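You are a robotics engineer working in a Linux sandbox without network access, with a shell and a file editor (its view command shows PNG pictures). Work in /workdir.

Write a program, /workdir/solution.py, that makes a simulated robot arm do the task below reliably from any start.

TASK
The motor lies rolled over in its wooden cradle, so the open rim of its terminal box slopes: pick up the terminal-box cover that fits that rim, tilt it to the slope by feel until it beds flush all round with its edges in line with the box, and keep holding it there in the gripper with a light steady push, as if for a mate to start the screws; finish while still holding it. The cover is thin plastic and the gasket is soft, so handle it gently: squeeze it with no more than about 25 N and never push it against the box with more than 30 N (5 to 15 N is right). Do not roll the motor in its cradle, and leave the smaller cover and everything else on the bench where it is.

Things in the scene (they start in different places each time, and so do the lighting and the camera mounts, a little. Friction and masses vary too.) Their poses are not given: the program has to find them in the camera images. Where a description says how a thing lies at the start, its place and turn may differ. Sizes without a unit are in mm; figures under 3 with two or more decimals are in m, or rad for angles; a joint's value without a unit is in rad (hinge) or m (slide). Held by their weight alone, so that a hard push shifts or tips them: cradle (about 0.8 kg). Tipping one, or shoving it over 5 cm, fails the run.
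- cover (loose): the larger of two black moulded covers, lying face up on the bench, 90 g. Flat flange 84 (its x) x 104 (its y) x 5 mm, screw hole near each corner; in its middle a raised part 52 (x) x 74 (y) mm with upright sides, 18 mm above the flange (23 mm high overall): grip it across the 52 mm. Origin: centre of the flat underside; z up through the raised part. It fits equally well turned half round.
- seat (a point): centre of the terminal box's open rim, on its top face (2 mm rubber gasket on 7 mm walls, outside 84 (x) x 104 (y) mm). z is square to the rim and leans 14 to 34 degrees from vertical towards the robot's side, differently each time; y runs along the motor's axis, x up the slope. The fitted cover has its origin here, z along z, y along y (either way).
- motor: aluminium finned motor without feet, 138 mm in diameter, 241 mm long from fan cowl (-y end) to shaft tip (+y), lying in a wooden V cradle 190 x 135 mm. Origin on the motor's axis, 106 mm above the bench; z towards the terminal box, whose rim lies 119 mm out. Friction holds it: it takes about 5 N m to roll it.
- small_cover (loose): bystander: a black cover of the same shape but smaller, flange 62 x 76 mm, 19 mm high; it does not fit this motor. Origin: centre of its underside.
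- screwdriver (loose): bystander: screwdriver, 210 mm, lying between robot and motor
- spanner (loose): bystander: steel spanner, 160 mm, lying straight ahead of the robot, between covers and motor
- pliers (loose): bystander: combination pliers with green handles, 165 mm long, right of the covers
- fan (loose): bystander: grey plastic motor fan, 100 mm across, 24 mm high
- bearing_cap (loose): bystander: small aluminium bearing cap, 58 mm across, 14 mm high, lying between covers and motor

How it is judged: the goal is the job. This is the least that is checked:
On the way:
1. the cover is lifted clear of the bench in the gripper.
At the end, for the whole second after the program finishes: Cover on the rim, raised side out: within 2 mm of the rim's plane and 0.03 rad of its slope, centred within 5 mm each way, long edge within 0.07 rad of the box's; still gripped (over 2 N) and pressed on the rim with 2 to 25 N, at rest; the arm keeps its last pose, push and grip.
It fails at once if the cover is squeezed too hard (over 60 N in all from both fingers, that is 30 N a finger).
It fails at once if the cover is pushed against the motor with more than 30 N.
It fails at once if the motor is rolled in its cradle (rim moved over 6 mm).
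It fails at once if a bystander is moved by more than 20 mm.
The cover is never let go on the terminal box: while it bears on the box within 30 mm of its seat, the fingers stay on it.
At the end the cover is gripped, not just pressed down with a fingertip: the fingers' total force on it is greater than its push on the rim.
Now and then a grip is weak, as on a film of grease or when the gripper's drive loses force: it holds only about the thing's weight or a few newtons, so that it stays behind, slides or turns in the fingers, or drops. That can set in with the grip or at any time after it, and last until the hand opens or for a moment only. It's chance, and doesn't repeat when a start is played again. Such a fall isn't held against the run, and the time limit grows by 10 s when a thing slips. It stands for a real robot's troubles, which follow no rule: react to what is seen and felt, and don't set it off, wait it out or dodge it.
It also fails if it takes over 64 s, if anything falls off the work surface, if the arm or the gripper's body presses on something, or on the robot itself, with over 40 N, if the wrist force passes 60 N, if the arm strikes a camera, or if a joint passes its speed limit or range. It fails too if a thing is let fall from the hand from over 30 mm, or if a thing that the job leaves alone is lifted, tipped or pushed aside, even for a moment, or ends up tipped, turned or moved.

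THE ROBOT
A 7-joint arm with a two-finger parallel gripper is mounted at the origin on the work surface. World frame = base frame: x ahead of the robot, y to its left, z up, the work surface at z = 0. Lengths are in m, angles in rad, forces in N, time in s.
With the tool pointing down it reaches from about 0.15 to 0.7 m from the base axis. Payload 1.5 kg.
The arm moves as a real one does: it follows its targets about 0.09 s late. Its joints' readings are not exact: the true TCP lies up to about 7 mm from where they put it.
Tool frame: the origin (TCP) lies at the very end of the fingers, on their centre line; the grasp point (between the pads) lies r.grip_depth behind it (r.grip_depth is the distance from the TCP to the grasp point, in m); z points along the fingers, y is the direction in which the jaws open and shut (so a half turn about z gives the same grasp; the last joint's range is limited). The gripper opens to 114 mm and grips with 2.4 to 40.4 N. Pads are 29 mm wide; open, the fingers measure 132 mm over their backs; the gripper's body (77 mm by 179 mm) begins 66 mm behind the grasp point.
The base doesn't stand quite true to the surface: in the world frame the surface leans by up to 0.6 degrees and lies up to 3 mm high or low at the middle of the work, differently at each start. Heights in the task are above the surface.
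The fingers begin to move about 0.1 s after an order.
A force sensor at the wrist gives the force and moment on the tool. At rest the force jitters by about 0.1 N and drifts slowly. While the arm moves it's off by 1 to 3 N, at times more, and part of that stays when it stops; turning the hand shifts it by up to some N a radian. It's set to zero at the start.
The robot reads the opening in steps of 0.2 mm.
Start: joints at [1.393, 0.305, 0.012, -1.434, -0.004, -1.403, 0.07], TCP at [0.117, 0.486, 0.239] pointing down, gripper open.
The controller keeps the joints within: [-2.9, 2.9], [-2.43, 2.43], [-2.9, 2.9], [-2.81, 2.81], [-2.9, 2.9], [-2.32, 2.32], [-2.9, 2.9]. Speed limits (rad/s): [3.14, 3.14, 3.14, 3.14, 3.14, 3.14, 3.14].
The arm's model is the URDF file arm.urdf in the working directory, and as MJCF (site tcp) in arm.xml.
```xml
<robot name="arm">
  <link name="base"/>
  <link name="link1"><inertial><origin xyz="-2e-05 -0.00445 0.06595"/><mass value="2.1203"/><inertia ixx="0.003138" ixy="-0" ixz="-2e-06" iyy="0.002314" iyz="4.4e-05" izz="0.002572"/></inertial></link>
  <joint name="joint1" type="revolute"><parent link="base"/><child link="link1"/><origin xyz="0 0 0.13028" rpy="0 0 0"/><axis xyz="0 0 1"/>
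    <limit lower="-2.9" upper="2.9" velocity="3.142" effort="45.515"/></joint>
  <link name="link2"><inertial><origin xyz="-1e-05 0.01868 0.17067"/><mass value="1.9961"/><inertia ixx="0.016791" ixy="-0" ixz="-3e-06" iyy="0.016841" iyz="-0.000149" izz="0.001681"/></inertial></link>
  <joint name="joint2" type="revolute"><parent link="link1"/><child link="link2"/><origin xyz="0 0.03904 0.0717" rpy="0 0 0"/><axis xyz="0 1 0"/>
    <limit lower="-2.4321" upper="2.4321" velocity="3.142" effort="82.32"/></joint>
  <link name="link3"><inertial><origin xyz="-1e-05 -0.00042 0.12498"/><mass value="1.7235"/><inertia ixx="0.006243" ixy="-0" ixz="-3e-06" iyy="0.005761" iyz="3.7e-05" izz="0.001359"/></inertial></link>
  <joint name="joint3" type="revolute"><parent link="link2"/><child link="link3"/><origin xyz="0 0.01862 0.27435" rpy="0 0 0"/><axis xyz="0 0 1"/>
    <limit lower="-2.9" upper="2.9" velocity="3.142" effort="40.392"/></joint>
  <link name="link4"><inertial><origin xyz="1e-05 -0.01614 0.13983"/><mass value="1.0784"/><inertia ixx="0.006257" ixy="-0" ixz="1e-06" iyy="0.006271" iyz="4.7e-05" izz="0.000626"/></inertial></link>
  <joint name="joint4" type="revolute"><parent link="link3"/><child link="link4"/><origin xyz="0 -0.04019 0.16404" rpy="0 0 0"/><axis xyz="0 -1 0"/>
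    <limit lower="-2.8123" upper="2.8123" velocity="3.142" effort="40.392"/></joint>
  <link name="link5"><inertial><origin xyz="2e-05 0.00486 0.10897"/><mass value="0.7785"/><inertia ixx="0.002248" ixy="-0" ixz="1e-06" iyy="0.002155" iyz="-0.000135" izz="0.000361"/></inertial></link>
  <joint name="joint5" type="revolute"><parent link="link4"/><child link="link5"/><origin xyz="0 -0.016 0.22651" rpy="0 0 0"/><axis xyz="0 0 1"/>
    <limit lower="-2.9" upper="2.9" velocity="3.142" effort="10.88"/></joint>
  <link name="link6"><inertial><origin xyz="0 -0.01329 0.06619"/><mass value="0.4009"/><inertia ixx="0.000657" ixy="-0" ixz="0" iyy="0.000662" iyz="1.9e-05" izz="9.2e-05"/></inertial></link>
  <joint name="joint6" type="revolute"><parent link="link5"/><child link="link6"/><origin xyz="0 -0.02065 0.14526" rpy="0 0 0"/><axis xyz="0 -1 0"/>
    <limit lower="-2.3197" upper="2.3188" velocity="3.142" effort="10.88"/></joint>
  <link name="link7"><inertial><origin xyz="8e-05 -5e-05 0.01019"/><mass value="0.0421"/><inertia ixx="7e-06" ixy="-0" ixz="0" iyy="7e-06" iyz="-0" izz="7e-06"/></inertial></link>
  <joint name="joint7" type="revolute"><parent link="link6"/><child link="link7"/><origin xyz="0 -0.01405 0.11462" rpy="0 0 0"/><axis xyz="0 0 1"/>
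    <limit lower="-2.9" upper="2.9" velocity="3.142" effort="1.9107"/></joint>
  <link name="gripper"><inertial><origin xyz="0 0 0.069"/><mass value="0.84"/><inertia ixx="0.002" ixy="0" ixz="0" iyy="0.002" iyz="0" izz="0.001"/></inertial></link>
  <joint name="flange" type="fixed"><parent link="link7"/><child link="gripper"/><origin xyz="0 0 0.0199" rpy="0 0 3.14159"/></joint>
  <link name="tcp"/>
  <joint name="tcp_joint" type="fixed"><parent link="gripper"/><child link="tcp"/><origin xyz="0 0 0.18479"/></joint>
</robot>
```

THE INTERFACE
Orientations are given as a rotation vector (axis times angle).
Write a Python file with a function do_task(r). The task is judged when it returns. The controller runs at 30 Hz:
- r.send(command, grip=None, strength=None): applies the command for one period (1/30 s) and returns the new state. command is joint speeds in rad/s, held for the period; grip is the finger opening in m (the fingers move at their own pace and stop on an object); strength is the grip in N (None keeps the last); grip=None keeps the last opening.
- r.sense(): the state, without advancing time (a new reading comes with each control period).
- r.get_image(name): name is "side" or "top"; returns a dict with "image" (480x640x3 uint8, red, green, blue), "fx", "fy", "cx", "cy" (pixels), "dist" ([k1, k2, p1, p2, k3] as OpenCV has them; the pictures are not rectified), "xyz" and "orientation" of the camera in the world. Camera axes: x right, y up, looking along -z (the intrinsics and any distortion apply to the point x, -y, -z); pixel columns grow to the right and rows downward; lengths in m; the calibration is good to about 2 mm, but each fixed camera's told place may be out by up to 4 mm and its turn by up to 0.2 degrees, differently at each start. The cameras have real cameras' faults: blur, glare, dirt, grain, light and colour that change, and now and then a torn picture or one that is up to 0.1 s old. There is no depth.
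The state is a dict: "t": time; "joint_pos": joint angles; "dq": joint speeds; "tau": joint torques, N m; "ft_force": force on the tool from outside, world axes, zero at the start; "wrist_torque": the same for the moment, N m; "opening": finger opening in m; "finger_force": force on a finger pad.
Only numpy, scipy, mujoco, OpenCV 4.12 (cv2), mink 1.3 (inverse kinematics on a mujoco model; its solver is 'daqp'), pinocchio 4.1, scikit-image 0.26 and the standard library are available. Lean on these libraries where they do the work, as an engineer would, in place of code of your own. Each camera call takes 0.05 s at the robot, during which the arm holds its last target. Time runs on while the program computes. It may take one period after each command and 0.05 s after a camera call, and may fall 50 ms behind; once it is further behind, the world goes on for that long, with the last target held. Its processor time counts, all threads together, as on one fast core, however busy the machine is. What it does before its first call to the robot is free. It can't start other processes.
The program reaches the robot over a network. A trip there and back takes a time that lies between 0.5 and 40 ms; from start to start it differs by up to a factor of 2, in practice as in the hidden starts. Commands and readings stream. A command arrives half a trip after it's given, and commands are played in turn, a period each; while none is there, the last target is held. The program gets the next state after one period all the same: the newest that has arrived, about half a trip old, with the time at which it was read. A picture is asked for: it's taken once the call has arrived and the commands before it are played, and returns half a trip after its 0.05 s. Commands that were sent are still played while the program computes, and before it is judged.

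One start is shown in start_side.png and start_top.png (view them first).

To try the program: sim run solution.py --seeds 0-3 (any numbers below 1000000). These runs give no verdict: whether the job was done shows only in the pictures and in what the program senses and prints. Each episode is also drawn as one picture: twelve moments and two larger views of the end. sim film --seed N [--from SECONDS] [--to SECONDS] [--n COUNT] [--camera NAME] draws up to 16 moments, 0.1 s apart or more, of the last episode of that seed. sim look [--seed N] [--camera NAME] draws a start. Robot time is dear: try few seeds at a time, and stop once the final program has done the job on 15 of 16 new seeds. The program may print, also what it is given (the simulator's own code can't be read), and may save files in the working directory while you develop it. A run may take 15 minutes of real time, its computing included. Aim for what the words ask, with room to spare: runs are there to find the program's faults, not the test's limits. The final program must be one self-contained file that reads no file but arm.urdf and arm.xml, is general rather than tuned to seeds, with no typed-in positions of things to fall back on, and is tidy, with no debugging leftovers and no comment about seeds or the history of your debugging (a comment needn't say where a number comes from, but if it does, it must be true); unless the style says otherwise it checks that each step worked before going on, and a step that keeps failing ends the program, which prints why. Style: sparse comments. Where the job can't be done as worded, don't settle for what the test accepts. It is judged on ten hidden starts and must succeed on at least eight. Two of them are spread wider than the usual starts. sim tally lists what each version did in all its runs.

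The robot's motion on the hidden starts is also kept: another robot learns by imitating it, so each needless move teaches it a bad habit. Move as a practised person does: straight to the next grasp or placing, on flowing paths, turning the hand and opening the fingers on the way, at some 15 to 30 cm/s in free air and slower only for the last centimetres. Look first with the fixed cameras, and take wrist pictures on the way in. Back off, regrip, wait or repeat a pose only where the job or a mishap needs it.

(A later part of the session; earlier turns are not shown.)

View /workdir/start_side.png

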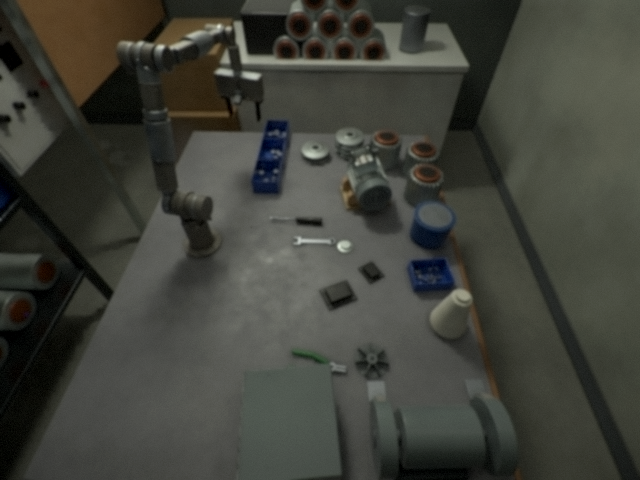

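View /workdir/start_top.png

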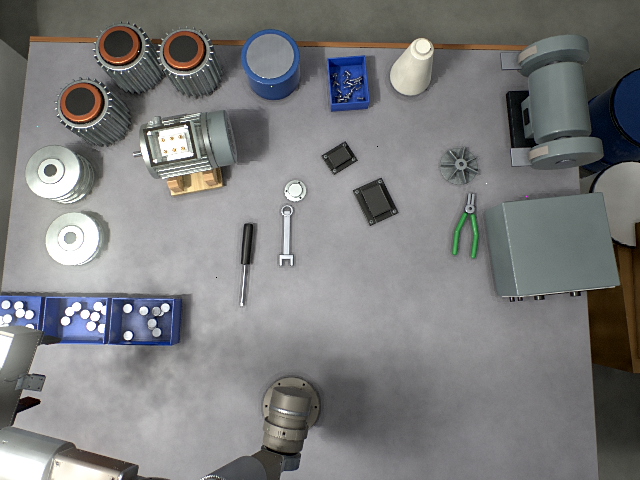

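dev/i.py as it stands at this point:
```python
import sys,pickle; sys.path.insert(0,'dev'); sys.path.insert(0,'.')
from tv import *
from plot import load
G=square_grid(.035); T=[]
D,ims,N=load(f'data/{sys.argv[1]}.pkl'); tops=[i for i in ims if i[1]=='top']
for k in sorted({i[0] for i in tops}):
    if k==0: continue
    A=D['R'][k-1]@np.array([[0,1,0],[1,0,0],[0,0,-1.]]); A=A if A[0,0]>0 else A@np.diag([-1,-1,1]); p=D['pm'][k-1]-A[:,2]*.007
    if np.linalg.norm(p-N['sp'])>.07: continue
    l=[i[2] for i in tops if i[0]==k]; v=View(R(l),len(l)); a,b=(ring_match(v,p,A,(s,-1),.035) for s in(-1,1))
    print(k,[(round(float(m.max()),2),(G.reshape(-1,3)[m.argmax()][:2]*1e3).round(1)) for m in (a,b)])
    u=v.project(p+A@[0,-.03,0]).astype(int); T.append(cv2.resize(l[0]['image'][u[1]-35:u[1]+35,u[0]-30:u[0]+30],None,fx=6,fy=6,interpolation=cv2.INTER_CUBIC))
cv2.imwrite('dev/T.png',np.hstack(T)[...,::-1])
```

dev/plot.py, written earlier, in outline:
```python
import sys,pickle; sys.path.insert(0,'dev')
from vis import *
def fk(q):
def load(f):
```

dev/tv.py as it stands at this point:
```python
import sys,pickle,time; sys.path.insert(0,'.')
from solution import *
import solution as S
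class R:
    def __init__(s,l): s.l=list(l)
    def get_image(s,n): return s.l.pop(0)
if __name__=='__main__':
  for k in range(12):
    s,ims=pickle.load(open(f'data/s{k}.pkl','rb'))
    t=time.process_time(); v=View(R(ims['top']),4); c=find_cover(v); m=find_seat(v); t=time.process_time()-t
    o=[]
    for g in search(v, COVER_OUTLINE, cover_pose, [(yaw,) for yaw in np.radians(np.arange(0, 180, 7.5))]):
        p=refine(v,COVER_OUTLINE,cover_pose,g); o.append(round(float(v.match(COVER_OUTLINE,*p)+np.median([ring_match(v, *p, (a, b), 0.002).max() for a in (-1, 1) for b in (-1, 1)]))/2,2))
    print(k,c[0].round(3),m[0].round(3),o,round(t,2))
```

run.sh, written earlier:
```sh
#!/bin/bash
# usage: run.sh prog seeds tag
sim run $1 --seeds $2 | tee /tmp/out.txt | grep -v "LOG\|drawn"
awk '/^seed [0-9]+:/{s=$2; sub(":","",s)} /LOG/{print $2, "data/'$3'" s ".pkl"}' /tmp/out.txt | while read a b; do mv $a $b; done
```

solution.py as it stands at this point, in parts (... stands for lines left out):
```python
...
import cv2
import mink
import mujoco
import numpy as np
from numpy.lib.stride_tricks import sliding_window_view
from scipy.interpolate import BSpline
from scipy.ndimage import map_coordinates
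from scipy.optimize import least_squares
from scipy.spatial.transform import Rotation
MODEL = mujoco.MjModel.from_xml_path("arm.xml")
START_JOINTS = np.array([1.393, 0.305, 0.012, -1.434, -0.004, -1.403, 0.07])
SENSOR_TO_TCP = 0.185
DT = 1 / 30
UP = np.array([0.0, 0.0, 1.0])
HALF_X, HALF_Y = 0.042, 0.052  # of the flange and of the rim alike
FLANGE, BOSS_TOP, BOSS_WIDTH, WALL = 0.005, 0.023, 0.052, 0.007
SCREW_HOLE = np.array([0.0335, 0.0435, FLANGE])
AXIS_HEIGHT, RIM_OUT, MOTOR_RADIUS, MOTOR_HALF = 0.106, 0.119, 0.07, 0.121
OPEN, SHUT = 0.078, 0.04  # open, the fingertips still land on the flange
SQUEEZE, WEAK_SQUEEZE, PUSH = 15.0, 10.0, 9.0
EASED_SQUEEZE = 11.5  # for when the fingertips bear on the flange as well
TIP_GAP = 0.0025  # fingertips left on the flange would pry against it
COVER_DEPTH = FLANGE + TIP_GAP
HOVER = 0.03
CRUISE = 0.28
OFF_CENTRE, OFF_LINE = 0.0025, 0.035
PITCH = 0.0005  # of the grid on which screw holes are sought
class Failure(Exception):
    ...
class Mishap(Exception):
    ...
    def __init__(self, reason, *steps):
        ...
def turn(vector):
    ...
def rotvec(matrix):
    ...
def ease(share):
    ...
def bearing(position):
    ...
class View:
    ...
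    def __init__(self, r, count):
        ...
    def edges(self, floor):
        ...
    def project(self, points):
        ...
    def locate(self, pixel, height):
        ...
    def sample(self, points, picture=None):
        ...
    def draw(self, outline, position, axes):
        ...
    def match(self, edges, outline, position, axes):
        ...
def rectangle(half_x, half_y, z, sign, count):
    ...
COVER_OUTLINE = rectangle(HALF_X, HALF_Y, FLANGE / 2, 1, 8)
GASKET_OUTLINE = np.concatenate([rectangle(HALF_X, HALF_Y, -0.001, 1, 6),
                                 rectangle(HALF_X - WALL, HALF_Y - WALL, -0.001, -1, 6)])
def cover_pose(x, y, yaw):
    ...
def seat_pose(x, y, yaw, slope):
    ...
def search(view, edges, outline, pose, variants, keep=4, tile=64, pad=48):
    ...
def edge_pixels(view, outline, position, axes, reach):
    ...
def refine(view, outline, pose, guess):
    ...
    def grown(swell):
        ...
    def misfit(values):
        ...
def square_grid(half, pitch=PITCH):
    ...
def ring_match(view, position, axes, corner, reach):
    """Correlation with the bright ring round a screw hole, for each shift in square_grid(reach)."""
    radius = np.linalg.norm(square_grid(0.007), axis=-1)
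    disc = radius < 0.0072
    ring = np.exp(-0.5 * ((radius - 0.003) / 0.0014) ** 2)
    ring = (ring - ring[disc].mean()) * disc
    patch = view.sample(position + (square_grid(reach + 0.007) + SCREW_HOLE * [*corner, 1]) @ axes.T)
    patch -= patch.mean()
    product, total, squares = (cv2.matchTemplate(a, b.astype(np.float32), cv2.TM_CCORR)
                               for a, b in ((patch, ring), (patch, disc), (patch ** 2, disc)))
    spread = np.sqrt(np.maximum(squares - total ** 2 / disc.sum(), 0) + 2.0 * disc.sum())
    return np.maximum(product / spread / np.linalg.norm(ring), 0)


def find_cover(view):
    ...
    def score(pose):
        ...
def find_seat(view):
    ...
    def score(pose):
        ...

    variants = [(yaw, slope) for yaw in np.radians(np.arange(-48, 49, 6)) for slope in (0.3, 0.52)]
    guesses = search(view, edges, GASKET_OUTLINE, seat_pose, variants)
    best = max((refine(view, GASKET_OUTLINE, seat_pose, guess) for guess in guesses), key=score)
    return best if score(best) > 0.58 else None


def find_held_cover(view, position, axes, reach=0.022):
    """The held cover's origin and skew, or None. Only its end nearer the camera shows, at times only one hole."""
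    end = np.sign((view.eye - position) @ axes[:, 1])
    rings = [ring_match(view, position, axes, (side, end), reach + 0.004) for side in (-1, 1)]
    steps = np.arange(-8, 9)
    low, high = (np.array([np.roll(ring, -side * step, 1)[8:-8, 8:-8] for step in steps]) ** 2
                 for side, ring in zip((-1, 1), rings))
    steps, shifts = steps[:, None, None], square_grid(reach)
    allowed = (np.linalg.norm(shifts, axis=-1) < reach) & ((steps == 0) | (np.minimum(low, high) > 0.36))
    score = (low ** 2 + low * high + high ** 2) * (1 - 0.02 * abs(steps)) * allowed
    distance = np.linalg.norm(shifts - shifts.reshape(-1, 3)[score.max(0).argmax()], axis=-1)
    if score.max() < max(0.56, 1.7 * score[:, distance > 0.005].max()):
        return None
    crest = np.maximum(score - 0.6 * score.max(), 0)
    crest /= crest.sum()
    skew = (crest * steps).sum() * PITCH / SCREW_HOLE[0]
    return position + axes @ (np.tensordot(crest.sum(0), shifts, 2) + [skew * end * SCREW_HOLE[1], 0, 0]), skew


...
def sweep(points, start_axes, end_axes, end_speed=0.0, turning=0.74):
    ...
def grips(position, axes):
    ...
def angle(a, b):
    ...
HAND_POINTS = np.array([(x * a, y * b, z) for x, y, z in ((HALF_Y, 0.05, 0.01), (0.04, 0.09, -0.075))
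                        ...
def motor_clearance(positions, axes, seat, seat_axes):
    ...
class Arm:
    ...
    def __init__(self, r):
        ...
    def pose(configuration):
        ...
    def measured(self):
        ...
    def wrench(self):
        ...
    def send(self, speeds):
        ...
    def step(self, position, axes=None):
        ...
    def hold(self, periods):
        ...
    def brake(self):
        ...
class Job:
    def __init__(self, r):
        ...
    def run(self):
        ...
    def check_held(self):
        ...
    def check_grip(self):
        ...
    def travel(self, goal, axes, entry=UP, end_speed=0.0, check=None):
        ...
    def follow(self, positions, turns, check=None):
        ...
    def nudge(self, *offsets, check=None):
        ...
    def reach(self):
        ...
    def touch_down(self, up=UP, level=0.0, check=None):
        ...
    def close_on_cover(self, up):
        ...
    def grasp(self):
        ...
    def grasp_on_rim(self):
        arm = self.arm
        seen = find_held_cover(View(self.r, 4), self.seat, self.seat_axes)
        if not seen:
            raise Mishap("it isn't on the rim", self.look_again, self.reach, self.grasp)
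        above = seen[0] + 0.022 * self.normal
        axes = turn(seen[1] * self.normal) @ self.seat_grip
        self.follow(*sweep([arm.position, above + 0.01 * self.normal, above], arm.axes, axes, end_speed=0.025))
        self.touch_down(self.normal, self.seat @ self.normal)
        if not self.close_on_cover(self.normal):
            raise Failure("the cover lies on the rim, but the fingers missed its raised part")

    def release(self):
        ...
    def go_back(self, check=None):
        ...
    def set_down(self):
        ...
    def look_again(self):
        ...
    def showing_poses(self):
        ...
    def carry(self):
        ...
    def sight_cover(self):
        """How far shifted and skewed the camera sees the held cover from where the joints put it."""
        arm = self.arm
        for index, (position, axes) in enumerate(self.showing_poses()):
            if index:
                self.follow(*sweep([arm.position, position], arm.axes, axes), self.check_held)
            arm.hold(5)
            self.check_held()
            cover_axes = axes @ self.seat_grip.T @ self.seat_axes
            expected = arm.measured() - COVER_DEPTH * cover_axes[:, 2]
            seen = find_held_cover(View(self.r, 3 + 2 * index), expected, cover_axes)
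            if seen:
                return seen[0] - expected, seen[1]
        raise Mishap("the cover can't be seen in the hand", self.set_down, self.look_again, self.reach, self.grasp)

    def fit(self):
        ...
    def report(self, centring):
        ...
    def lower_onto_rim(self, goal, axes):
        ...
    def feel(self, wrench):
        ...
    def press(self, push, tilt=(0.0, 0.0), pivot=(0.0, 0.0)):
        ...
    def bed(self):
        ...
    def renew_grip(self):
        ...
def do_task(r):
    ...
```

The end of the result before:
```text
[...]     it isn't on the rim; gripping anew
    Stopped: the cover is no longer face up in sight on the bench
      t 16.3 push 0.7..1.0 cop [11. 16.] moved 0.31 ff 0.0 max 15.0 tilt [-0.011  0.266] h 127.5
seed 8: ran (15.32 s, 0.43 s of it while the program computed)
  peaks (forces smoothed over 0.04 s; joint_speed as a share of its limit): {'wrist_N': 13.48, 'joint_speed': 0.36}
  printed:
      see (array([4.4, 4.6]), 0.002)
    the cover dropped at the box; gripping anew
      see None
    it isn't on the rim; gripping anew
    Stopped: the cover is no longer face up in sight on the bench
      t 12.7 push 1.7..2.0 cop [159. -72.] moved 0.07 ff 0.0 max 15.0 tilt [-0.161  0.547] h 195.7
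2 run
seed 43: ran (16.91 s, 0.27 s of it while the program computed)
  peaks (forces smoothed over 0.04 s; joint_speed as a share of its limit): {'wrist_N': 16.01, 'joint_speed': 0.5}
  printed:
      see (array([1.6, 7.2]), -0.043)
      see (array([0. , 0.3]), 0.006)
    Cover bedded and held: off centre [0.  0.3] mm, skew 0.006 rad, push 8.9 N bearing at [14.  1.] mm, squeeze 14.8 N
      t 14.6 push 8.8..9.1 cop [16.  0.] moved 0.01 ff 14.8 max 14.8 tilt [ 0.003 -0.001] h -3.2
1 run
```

```bash
cd /workdir; python - <<'E'
import pickle,cv2,numpy as np
T=[]
for f in('f5','f8'):
    L,ims,N=pickle.load(open(f'data/{f}.pkl','rb')); ks=sorted({i[0] for i in ims})
    T.append(np.hstack([cv2.resize([i[2] for i in ims if i[0]==k][0]['image'][120:270,110:270],None,fx=3,fy=3,interpolation=cv2.INTER_CUBIC) for k in ks[-4:]]))
cv2.imwrite('dev/T.png',np.vstack(T)[...,::-1])
E
```

View /workdir/dev/T.png

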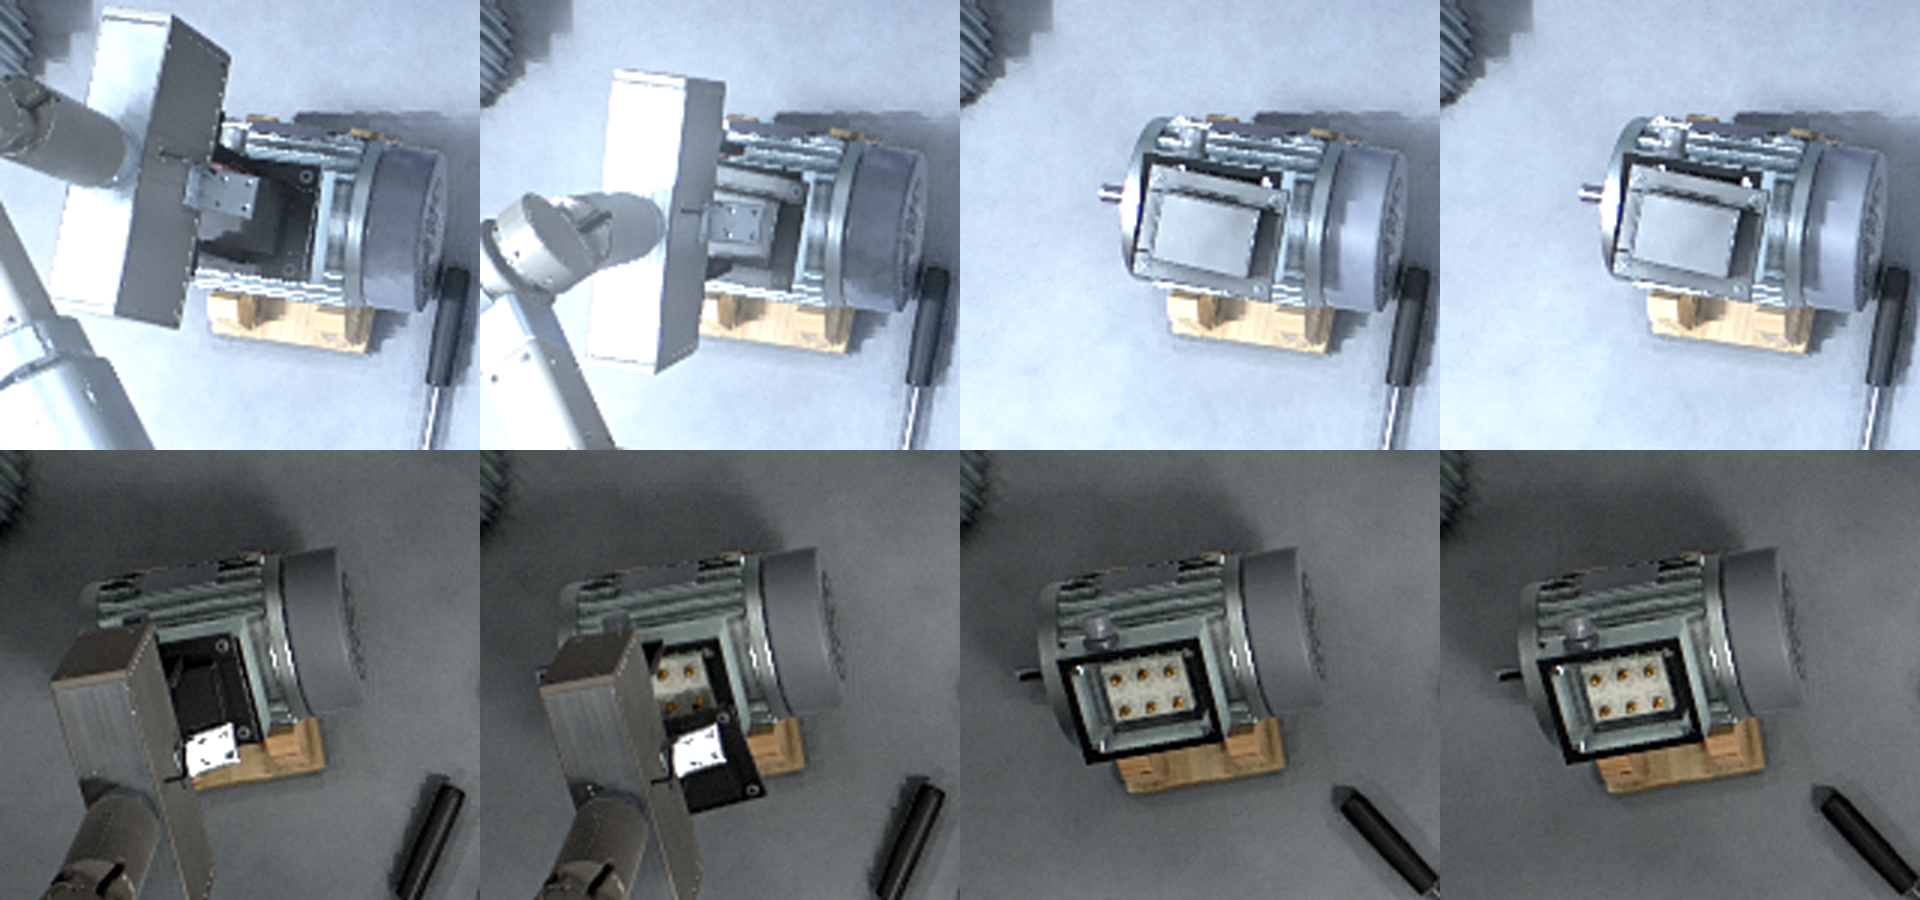

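```bash
cd /workdir; python - <<'E'
import pickle,cv2,numpy as np
L,ims,N=pickle.load(open(f'data/f8.pkl','rb')); cv2.imwrite('dev/T.png',cv2.resize(ims[-1][2]['image'][...,::-1],None,fx=1.6,fy=1.6))
E
dev/run.sh dev/f_fall.py 7,1 f
```

View /workdir/dev/T.png

```text
seed 7: ran (19.11 s, 0.28 s of it while the program computed)
  peaks (forces smoothed over 0.04 s; joint_speed as a share of its limit): {'wrist_N': 13.36, 'joint_speed': 0.29}
  printed:
      see (array([-2. ,  2.8]), 0.005)
    the cover dropped at the box; gripping anew
      see (array([ 0.6, -5.2]), -0.01)
      see (array([-1.8, -1. ]), 0.007)
      see (array([0.1, 0.2]), -0.001)
    Cover bedded and held: off centre [0.1 0.2] mm, skew -0.001 rad, push 10.7 N bearing at [-11.  -9.] mm, squeeze 15.0 N
      t 16.8 push 10.5..10.8 cop [-13.  -7.] moved 0.01 ff 15.0 max 15.0 tilt [ 0.007 -0.   ] h 0.4
seed 1: ran (21.21 s, 0.28 s of it while the program computed)
  peaks (forces smoothed over 0.04 s; joint_speed as a share of its limit): {'wrist_N': 14.07, 'joint_speed': 0.28}
  printed:
      see (array([2.1, 1. ]), -0.012)
    the cover dropped at the box; gripping anew
      see (array([-4.6, -4.1]), 0.005)
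      see (array([2.1, 1.7]), -0.003)
      see (array([ 1.2, -0.3]), -0.008)
    Cover bedded and held: off centre [ 1.2 -0.3] mm, skew -0.008 rad, push 10.1 N bearing at [-14.   6.] mm, squeeze 15.0 N
      t 18.9 push 9.9..10.1 cop [-12.   7.] moved 0.01 ff 15.0 max 15.1 tilt [-0.005  0.002] h -5.9
2 run
```

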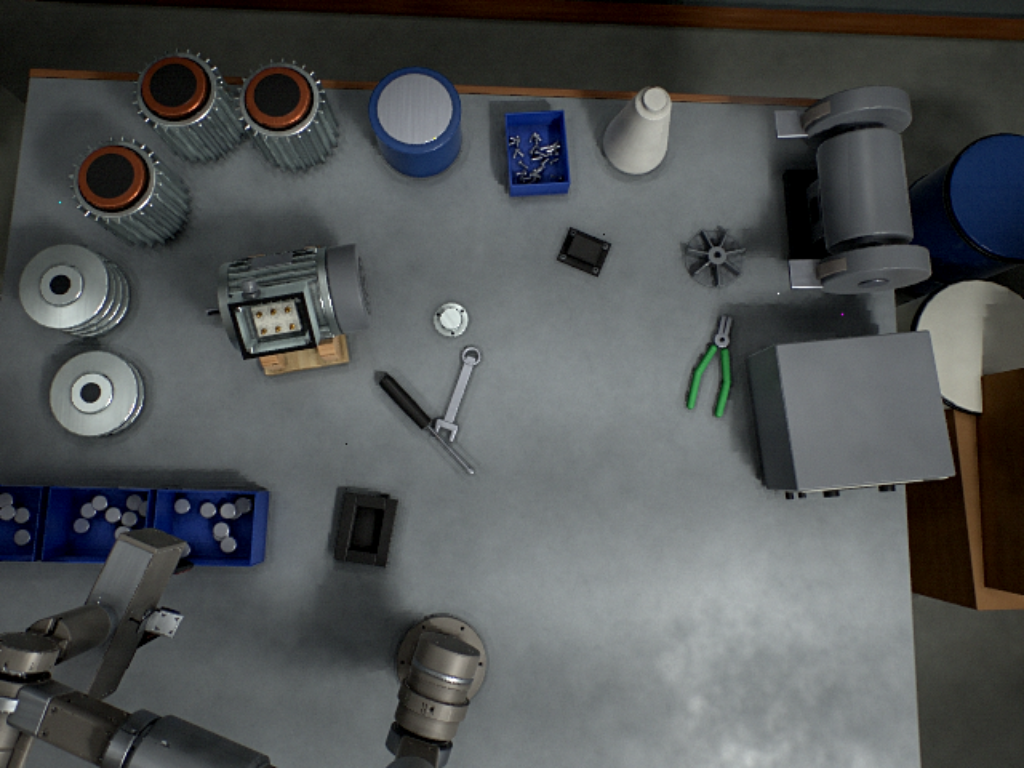

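```bash
cd /workdir; awk 'length>125' solution.py; sim run solution.py --seeds 500-515 | grep -v "drawn\|printed" | sed 's/(forces smoothed.*limit)//'
```

```text
seed 500: ran (14.58 s, 0.28 s of it while the program computed)
  peaks : {'wrist_N': 13.24, 'joint_speed': 0.29}
    Cover bedded and held: off centre [ 0.7 -0.1] mm, skew -0.002 rad, push 9.7 N bearing at [ 3. 15.] mm, squeeze 15.0 N
seed 501: ran (14.37 s, 0.29 s of it while the program computed)
  peaks : {'wrist_N': 14.36, 'joint_speed': 0.29}
    Cover bedded and held: off centre [0.6 0.6] mm, skew -0.002 rad, push 9.4 N bearing at [-14.  12.] mm, squeeze 15.0 N
seed 502: ran (14.9 s, 0.28 s of it while the program computed)
  peaks : {'wrist_N': 13.98, 'joint_speed': 0.26}
    Cover bedded and held: off centre [0.6 0.1] mm, skew 0.001 rad, push 9.7 N bearing at [-15.  -0.] mm, squeeze 15.0 N
seed 503: ran (14.05 s, 0.28 s of it while the program computed)
  peaks : {'wrist_N': 12.49, 'joint_speed': 0.36}
    Cover bedded and held: off centre [1.  0.1] mm, skew -0.002 rad, push 9.8 N bearing at [-12.  10.] mm, squeeze 15.0 N
seed 504: ran (16.82 s, 0.27 s of it while the program computed)
  peaks : {'wrist_N': 13.29, 'joint_speed': 0.31}
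    Cover bedded and held: off centre [0.6 1.2] mm, skew 0.000 rad, push 7.9 N bearing at [-17.  -4.] mm, squeeze 15.0 N
seed 505: ran (15.37 s, 0.27 s of it while the program computed)
  peaks : {'wrist_N': 12.32, 'joint_speed': 0.4}
    Cover bedded and held: off centre [ 1.2 -1.3] mm, skew 0.011 rad, push 9.3 N bearing at [-6. 16.] mm, squeeze 15.0 N
seed 506: ran (15.48 s, 0.29 s of it while the program computed)
  peaks : {'wrist_N': 13.37, 'joint_speed': 0.33}
    Cover bedded and held: off centre [ 0.9 -0.3] mm, skew -0.005 rad, push 10.0 N bearing at [-3. 12.] mm, squeeze 15.0 N
seed 507: ran (16.17 s, 0.26 s of it while the program computed)
  peaks : {'wrist_N': 12.73, 'joint_speed': 0.23}
    Cover bedded and held: off centre [ 1.3 -0.2] mm, skew -0.008 rad, push 9.1 N bearing at [-5. -2.] mm, squeeze 15.0 N
seed 508: ran (15.2 s, 0.29 s of it while the program computed)
  peaks : {'wrist_N': 12.41, 'joint_speed': 0.28}
    Cover bedded and held: off centre [0.1 0.5] mm, skew -0.003 rad, push 9.7 N bearing at [ 3. 15.] mm, squeeze 15.0 N
seed 509: ran (17.02 s, 0.28 s of it while the program computed)
  peaks : {'wrist_N': 14.05, 'joint_speed': 0.5}
    Cover bedded and held: off centre [ 0.6 -0.3] mm, skew -0.001 rad, push 9.9 N bearing at [-13.  -3.] mm, squeeze 15.0 N
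seed 510: ran (14.37 s, 0.26 s of it while the program computed)
  peaks : {'wrist_N': 13.17, 'joint_speed': 0.32}
    Cover bedded and held: off centre [0.2 0.3] mm, skew -0.001 rad, push 10.3 N bearing at [-14.  -9.] mm, squeeze 15.0 N
seed 511: ran (15.47 s, 0.26 s of it while the program computed)
  peaks : {'wrist_N': 12.93, 'joint_speed': 0.24}
    Cover bedded and held: off centre [ 0.5 -0.2] mm, skew -0.002 rad, push 10.0 N bearing at [-20.  -2.] mm, squeeze 12.8 N
seed 512: ran (13.87 s, 0.26 s of it while the program computed)
  peaks : {'wrist_N': 13.93, 'joint_speed': 0.24}
    Cover bedded and held: off centre [ 0.6 -0.6] mm, skew 0.000 rad, push 10.1 N bearing at [-9. 17.] mm, squeeze 15.0 N
seed 513: ran (15.26 s, 0.28 s of it while the program computed)
  peaks : {'wrist_N': 13.72, 'joint_speed': 0.4}
    Cover bedded and held: off centre [-0.1 -0.3] mm, skew 0.003 rad, push 10.0 N bearing at [4. 8.] mm, squeeze 15.0 N
seed 514: ran (15.81 s, 0.28 s of it while the program computed)
  peaks : {'wrist_N': 11.26, 'joint_speed': 0.44}
    Cover bedded and held: off centre [0.1 0.9] mm, skew -0.003 rad, push 9.0 N bearing at [11. 12.] mm, squeeze 15.0 N
seed 515: ran (49.68 s, 0.41 s of it while the program computed)
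  peaks : {'wrist_N': 14.35, 'joint_speed': 0.5}
    the cover can't be seen in the hand; gripping anew
    the cover can't be seen in the hand; gripping anew
    Cover bedded and held: centring last seen while hovering, push 9.5 N bearing at [-12.  13.] mm, squeeze 15.0 N
16 run
```

```bash
cd /workdir; python - <<'E'
import glob,cv2,numpy as np
T=[cv2.resize(cv2.imread(glob.glob(f'pics/film_*_{k}.png')[0])[755:1005,100:500],None,fx=1.2,fy=1.2) for k in range(500,516)]
cv2.imwrite('dev/S.png',np.vstack([np.hstack(T[i:i+4]) for i in range(0,16,4)]))
E
(cat solution.py dev/log.py; echo "def _stop(self): raise Failure('dev')
Job.set_down=_stop") > dev/p.py; dev/run.sh dev/p.py 515 c; python dev/i.py c515
```

View /workdir/dev/T.png

View /workdir/dev/S.png

```text
seed 515: ran (13.19 s, 0.27 s of it while the program computed)
  peaks (forces smoothed over 0.04 s; joint_speed as a share of its limit): {'wrist_N': 6.26, 'joint_speed': 0.42}
  printed:
      see None
      see None
      see None
    the cover can't be seen in the hand; gripping anew
    Stopped: dev
1 run
259 [(0.67, array([ 12. , -15.5])), (0.64, array([15.5, -7. ]))]
283 [(0.65, array([10. ,  6.5])), (0.65, array([10. ,  6.5]))]
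315 [(0.67, array([ 12.5, -14. ])), (0.61, array([19., -7.]))]
```

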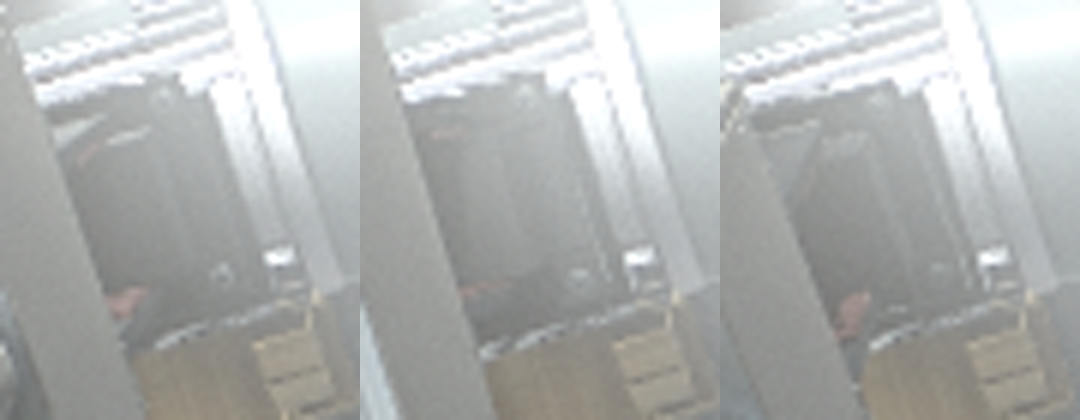

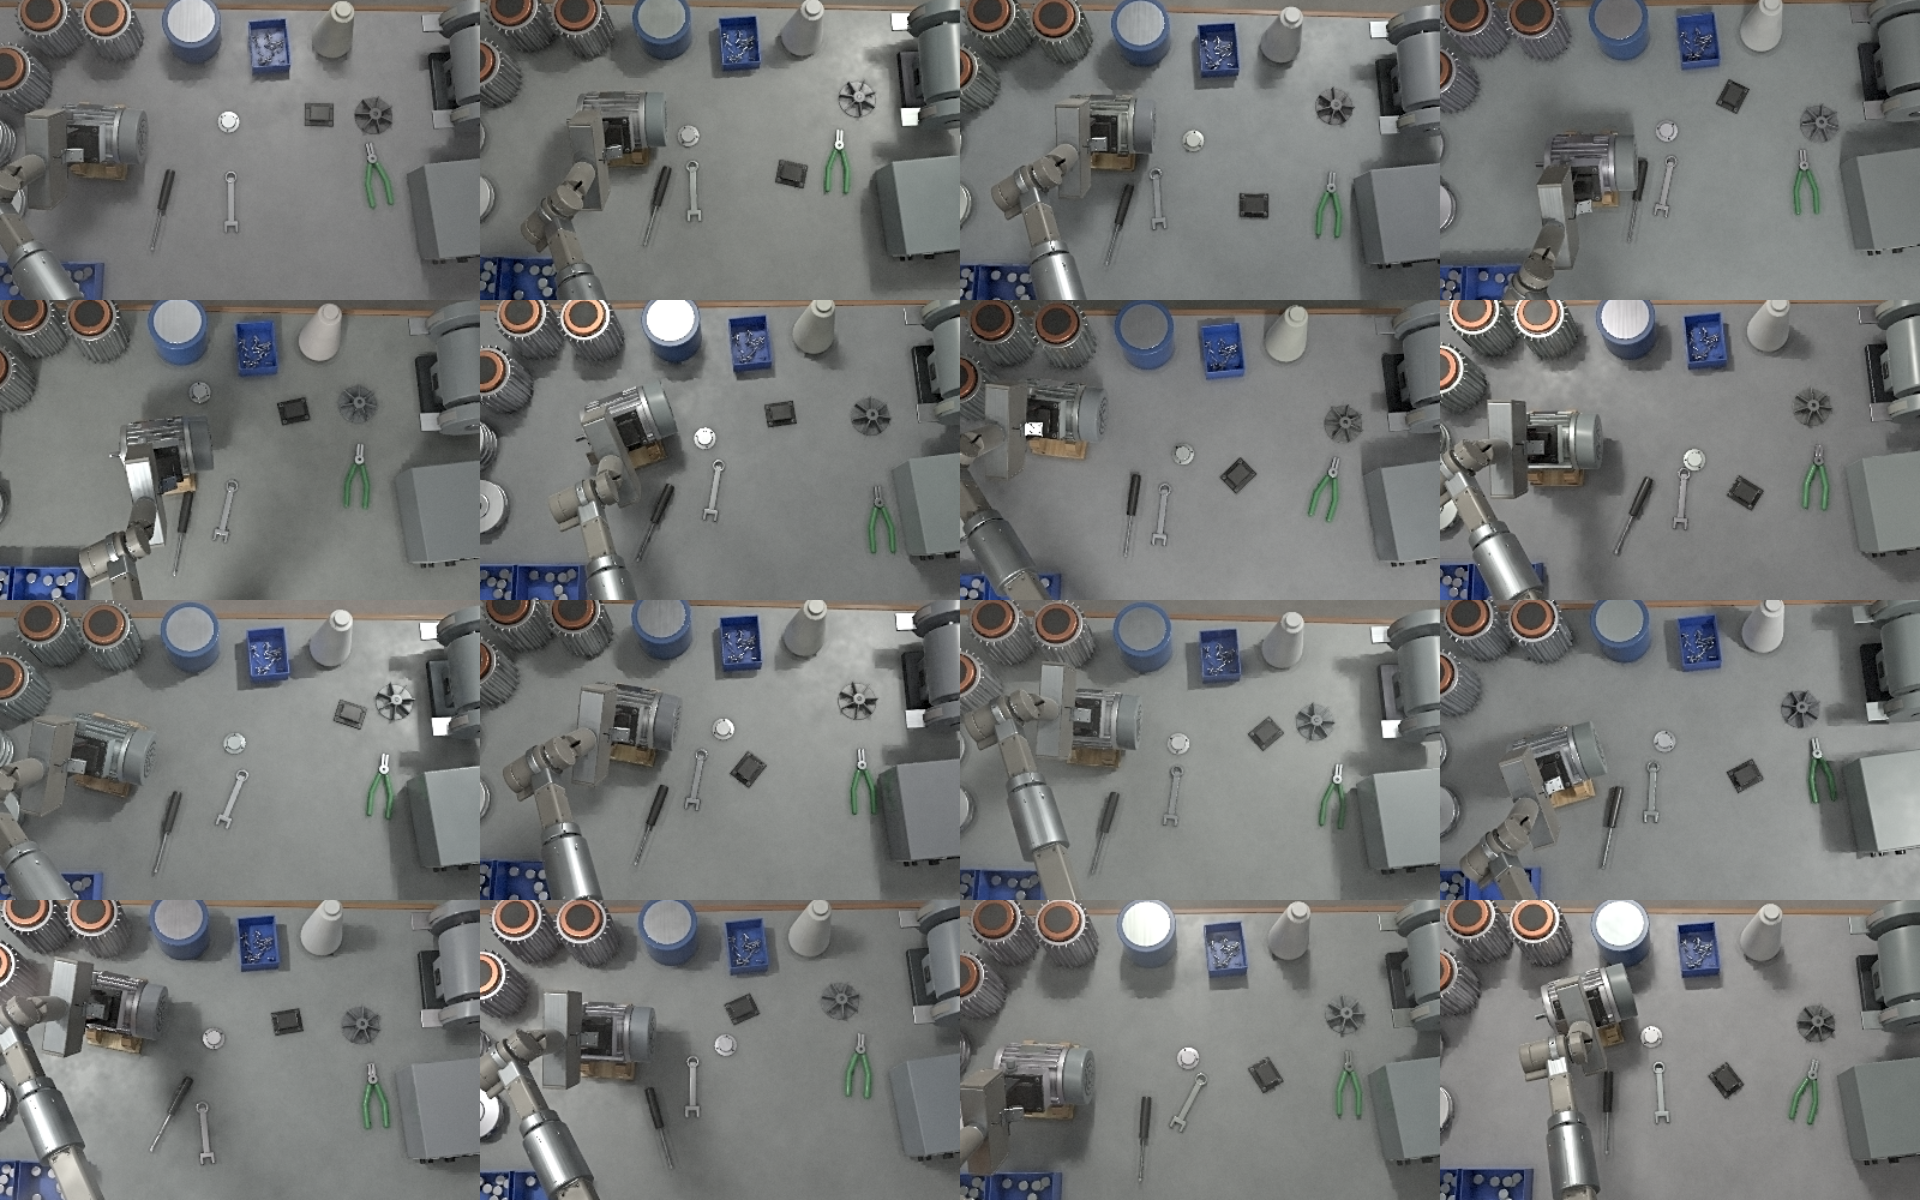

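```bash
cd /workdir; cat > dev/j.py <<'E'
import sys,pickle,time; sys.path.insert(0,'dev'); sys.path.insert(0,'.')
src=open('solution.py').read()
from plot import load
from tv import R
import numpy as np
for floor in (2.0,0.5):
  S={}; exec(src.replace("+ 2.0 * disc","+ %g * disc"%floor).replace("    if score.max() < max(0.56","    LAST[:]=score.max(),score[:, distance > 0.005].max()\n    if 0 and score.max() < max(0.56"),S); S['LAST']=[]; print(floor); riv=[]
  for f in 'c515 p0 p1 q2 q3 q6 q8 q9 q11 a6 a9 a20 a21 f30 f31 f32 f33 f34 b219 b234 b238 b33 b102 b225 f40 f41 f42 f5'.split():
    D,ims,N=load(f'data/{f}.pkl'); tops=[i for i in ims if i[1]=='top']; out=[]; lo=9
    for k in sorted({i[0] for i in tops})[:3 if f=='f5' else 9]:
        if k==0: continue
        A=D['R'][k-1]@np.array([[0,1,0],[1,0,0],[0,0,-1.]]); A=A if A[0,0]>0 else A@np.diag([-1,-1,1]); p=D['pm'][k-1]-A[:,2]*.007
        if np.linalg.norm(p-N['sp'])>.07: continue
        l=[i[2] for i in tops if i[0]==k]; o=S['find_held_cover'](S['View'](R(l),len(l)),p,A); lo=min(lo,S['LAST'][0]); riv.append(S['LAST'][1])
        out.append('%.2f/%.2f: %.1f %.1f %.3f'%(*S['LAST'],*((o[0]-p)@A*1e3)[:2],o[1]))
    if lo<.7: print(f,out)
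  print(np.sort(riv)[-5:].round(2))
E
python dev/j.py
```

```text
2.0
c515 ['0.37/0.21: 9.6 7.0 0.000', '0.55/0.18: 9.7 6.5 0.005', '0.26/0.21: 10.8 -0.6 0.000']
p0 ['0.61/0.18: 3.7 0.2 0.000', '1.23/0.15: 3.7 0.5 0.003']
q8 ['0.61/0.13: 4.5 3.4 0.000', '1.79/0.30: 3.3 4.9 -0.002', '1.76/0.17: 3.7 4.9 -0.005']
f33 ['0.77/0.16: 0.9 2.2 0.013', '0.50/0.30: 0.3 2.3 -0.001']
b234 ['0.17/0.15: -8.8 4.4 0.000', '1.91/0.15: 2.8 -0.3 -0.002', '0.21/0.11: 1.1 -13.5 0.000']
b33 ['0.40/0.14: 2.3 1.8 0.000', '0.79/0.11: -0.0 3.7 -0.001', '0.61/0.19: 0.9 1.9 0.023']
f5 ['0.54/0.24: 1.8 3.0 -0.012', '1.50/0.14: 0.6 2.2 0.004']
[0.24 0.27 0.3  0.3  0.31]
0.5
c515 ['0.40/0.21: 9.6 7.0 0.000', '0.58/0.18: 9.7 6.4 0.005', '0.29/0.21: 10.4 2.5 0.000']
p0 ['0.62/0.19: 3.7 0.2 0.000', '1.26/0.16: 3.7 0.5 0.003']
q8 ['0.61/0.13: 4.5 3.4 0.000', '1.80/0.31: 3.3 4.9 -0.002', '1.77/0.17: 3.7 4.9 -0.005']
f33 ['0.79/0.16: 0.9 2.2 0.013', '0.51/0.30: 0.3 2.3 -0.001']
b234 ['0.18/0.15: -9.3 5.5 0.000', '1.93/0.22: 2.8 -0.3 -0.002', '0.22/0.11: 1.1 -13.5 0.000']
b33 ['0.41/0.14: 2.3 1.8 0.000', '0.80/0.12: -0.0 3.7 -0.001', '0.62/0.20: 0.9 2.0 0.023']
f5 ['0.56/0.24: 1.8 3.0 -0.012', '1.53/0.14: 0.6 2.2 0.004']
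[0.24 0.27 0.3  0.31 0.31]
```

```bash
cd /workdir; python - <<'E'
s=open('solution.py').read()
def rep(a,b):
    global s
    assert s.count(a)==1,a
    s=s.replace(a,b)
rep("+ 2.0 * disc","+ 0.5 * disc")
rep("def find_held_cover(view, position, axes, reach=0.022):","def find_held_cover(view, position, axes, needed=0.48, reach=0.022):")
rep("max(0.56, 1.7","max(needed, 1.7")
rep("expected, cover_axes)\n","expected, cover_axes, 0.38 if index else 0.48)\n")
open('solution.py','w').write(s)
E
sim run solution.py --seeds 515,700-715 | grep -v "drawn\|printed" | sed 's/(forces smoothed.*limit)//'; python - <<'E'
import glob,cv2,numpy as np,os
T=[cv2.resize(cv2.imread(max(glob.glob(f'/workdir/pics/film_*_{k}.png'),key=os.path.getmtime))[745:945,860:1060],None,fx=1.6,fy=1.6,interpolation=cv2.INTER_CUBIC) for k in [*range(700,716),515,515]]
cv2.imwrite('/workdir/dev/S.png',np.vstack([np.hstack(T[i:i+6]) for i in range(0,18,6)]))
E
```

View /workdir/dev/S.png

```text
seed 515: ran (16.98 s, 0.26 s of it while the program computed)
  peaks : {'wrist_N': 13.5, 'joint_speed': 0.34}
    Cover bedded and held: centring last seen while hovering, push 9.4 N bearing at [-11. -15.] mm, squeeze 15.0 N
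seed 700: ran (18.28 s, 0.3 s of it while the program computed)
  peaks : {'wrist_N': 13.08, 'joint_speed': 0.24}
    the grip went weak; gripping anew
    the cover stayed behind; gripping anew
    Cover bedded and held: off centre [0.5 0.1] mm, skew -0.001 rad, push 9.3 N bearing at [-12.   9.] mm, squeeze 15.0 N
seed 701: ran (14.67 s, 0.33 s of it while the program computed)
  peaks : {'wrist_N': 13.78, 'joint_speed': 0.25}
    Cover bedded and held: off centre [0.5 0.1] mm, skew 0.001 rad, push 8.5 N bearing at [-16.  14.] mm, squeeze 15.0 N
seed 702: ran (14.22 s, 0.27 s of it while the program computed)
  peaks : {'wrist_N': 13.72, 'joint_speed': 0.36}
    Cover bedded and held: off centre [ 0.3 -0.3] mm, skew -0.005 rad, push 10.0 N bearing at [-5. 10.] mm, squeeze 15.0 N
seed 703: ran (15.73 s, 0.27 s of it while the program computed)
  peaks : {'wrist_N': 12.8, 'joint_speed': 0.48}
    Cover bedded and held: off centre [0.3 0.2] mm, skew 0.000 rad, push 7.7 N bearing at [11. -4.] mm, squeeze 15.0 N
seed 704: ran (16.13 s, 0.28 s of it while the program computed)
  peaks : {'wrist_N': 14.4, 'joint_speed': 0.28}
    Cover bedded and held: off centre [ 1.  -0.6] mm, skew -0.004 rad, push 9.9 N bearing at [-2.  1.] mm, squeeze 15.0 N
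seed 705: ran (13.72 s, 0.28 s of it while the program computed)
  peaks : {'wrist_N': 13.1, 'joint_speed': 0.23}
    Cover bedded and held: off centre [0.2 0.3] mm, skew 0.002 rad, push 9.2 N bearing at [22.  3.] mm, squeeze 15.0 N
seed 706: ran (14.32 s, 0.26 s of it while the program computed)
  peaks : {'wrist_N': 13.49, 'joint_speed': 0.23}
    Cover bedded and held: off centre [0.7 0.2] mm, skew 0.011 rad, push 9.5 N bearing at [-6.  6.] mm, squeeze 15.0 N
seed 707: ran (14.97 s, 0.28 s of it while the program computed)
  peaks : {'wrist_N': 12.95, 'joint_speed': 0.27}
    Cover bedded and held: off centre [ 0.2 -0.3] mm, skew 0.008 rad, push 10.4 N bearing at [ 4. -0.] mm, squeeze 15.0 N
seed 708: ran (15.07 s, 0.27 s of it while the program computed)
  peaks : {'wrist_N': 10.28, 'joint_speed': 0.27}
    Cover bedded and held: off centre [ 0.5 -0.1] mm, skew -0.000 rad, push 9.9 N bearing at [22. 15.] mm, squeeze 15.0 N
seed 709: ran (15.18 s, 0.3 s of it while the program computed)
  peaks : {'wrist_N': 11.44, 'joint_speed': 0.27}
    Cover bedded and held: off centre [0.4 0.3] mm, skew -0.001 rad, push 9.4 N bearing at [-7. -3.] mm, squeeze 15.0 N
seed 710: ran (14.6 s, 0.27 s of it while the program computed)
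  peaks : {'wrist_N': 13.5, 'joint_speed': 0.32}
    Cover bedded and held: off centre [ 1. -0.] mm, skew -0.002 rad, push 9.6 N bearing at [-3. 12.] mm, squeeze 15.0 N
seed 711: ran (14.85 s, 0.28 s of it while the program computed)
  peaks : {'wrist_N': 12.01, 'joint_speed': 0.29}
    Cover bedded and held: off centre [1. 0.] mm, skew 0.001 rad, push 10.4 N bearing at [-21.  10.] mm, squeeze 15.0 N
seed 712: ran (16.12 s, 0.26 s of it while the program computed)
  peaks : {'wrist_N': 13.85, 'joint_speed': 0.48}
    the grip went weak; gripping anew
    Cover bedded and held: off centre [ 0.2 -0.8] mm, skew 0.004 rad, push 9.0 N bearing at [ 3. -7.] mm, squeeze 15.0 N
seed 713: ran (15.42 s, 0.28 s of it while the program computed)
  peaks : {'wrist_N': 12.22, 'joint_speed': 0.25}
    Cover bedded and held: off centre [0.8 0.2] mm, skew -0.011 rad, push 9.6 N bearing at [ 3. 14.] mm, squeeze 15.0 N
seed 714: ran (14.47 s, 0.28 s of it while the program computed)
  peaks : {'wrist_N': 12.15, 'joint_speed': 0.22}
    Cover bedded and held: off centre [0.5 0. ] mm, skew -0.006 rad, push 9.7 N bearing at [-0. 13.] mm, squeeze 15.0 N
seed 715: ran (14.61 s, 0.27 s of it while the program computed)
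  peaks : {'wrist_N': 12.28, 'joint_speed': 0.25}
    Cover bedded and held: off centre [0.5 0.4] mm, skew 0.006 rad, push 9.5 N bearing at [-9. -4.] mm, squeeze 15.0 N
17 run
```

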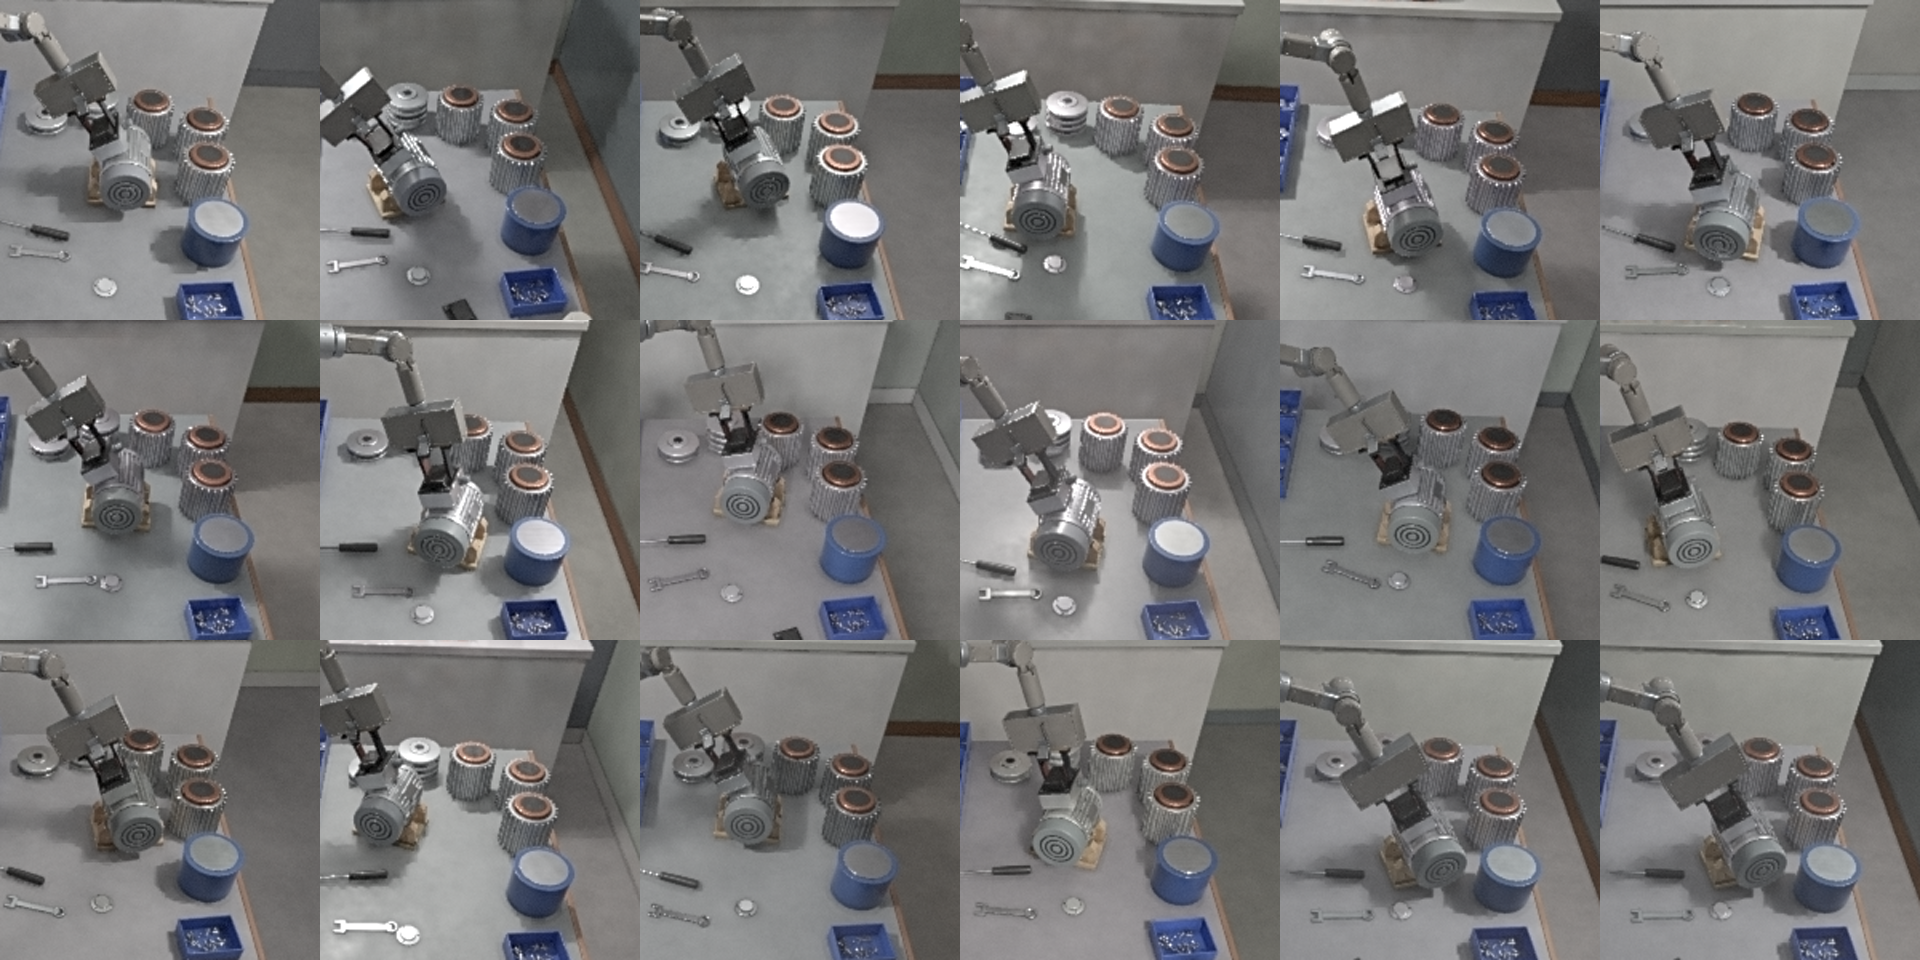

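```bash
cd /workdir; sim tally solution.py | tail -8; grep -n "#\|open(\|print(" solution.py
```

```text
version 13, dev/f_stay.py: 1 runs, on seeds 40; peak wrist force 11 N, highest fall 0 mm, largest shift of a thing to be left alone 0 mm
version 14, dev/f_weak.py: 1 runs, on seeds 41; peak wrist force 15 N, highest fall 0 mm, largest shift of a thing to be left alone 0 mm
version 15, dev/f_rim.py: 1 runs, on seeds 42; peak wrist force 14 N, highest fall 0 mm, largest shift of a thing to be left alone 0 mm
version 16, dev/f_skew.py: 2 runs, on seeds 41,43; peak wrist force 16 N, highest fall 0 mm, largest shift of a thing to be left alone 0 mm
version 17, dev/f_fall.py: 4 runs, on seeds 1,5,7-8; peak wrist force 14 N, highest fall 97 mm, largest shift of a thing to be left alone 169 mm
version 18, solution.py: 16 runs, on seeds 500-515; peak wrist force 14 N, highest fall 0 mm, largest shift of a thing to be left alone 0 mm
version 19, dev/p.py: 1 runs, on seeds 515; peak wrist force 6 N, highest fall 0 mm, largest shift of a thing to be left alone 0 mm
version 20, solution.py as it stands: 17 runs, on seeds 515,700-715; peak wrist force 14 N, highest fall 0 mm, largest shift of a thing to be left alone 0 mm
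18:HALF_X, HALF_Y = 0.042, 0.052  # of the flange and of the rim alike
23:OPEN, SHUT = 0.078, 0.04  # open, the fingertips still land on the flange
25:EASED_SQUEEZE = 11.5  # for when the fingertips bear on the flange as well
26:TIP_GAP = 0.0025  # fingertips left on the flange would pry against it
31:PITCH = 0.0005  # of the grid on which screw holes are sought
63:# Vision
263:# Motion
273:    # The turn is split into the base's swing and the rest, so the wrist goes the short way.
293:# In the tool frame: the held cover, the gripper's body and the bracket on its side.
314:        # At rest the joints read a little off the controller's targets.
361:# The job
377:        # Coming in along the camera's line of sight, an error in height can't put the cover off centre.
394:                print(f"{mishap}; gripping anew")
488:        # Joint friction swallows a small rise, so lead with the target until the hand really moves.
507:            # A finger stands on the raised part; its moment tells which.
575:        # Seen from straight above, the hand would hide the screw holes.
621:            print("the cover sits out of line with the box; setting it on again")
631:        print(f"Cover bedded and held: {centring}, push {push:.1f} N bearing at {np.round(1e3 * spot)} mm, "
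650:                # On an early touch, take back the target's lead over the arm.
702:        print("the grip went weak on the rim; renewing it")
724:        print(f"Stopped: {reason}")
```

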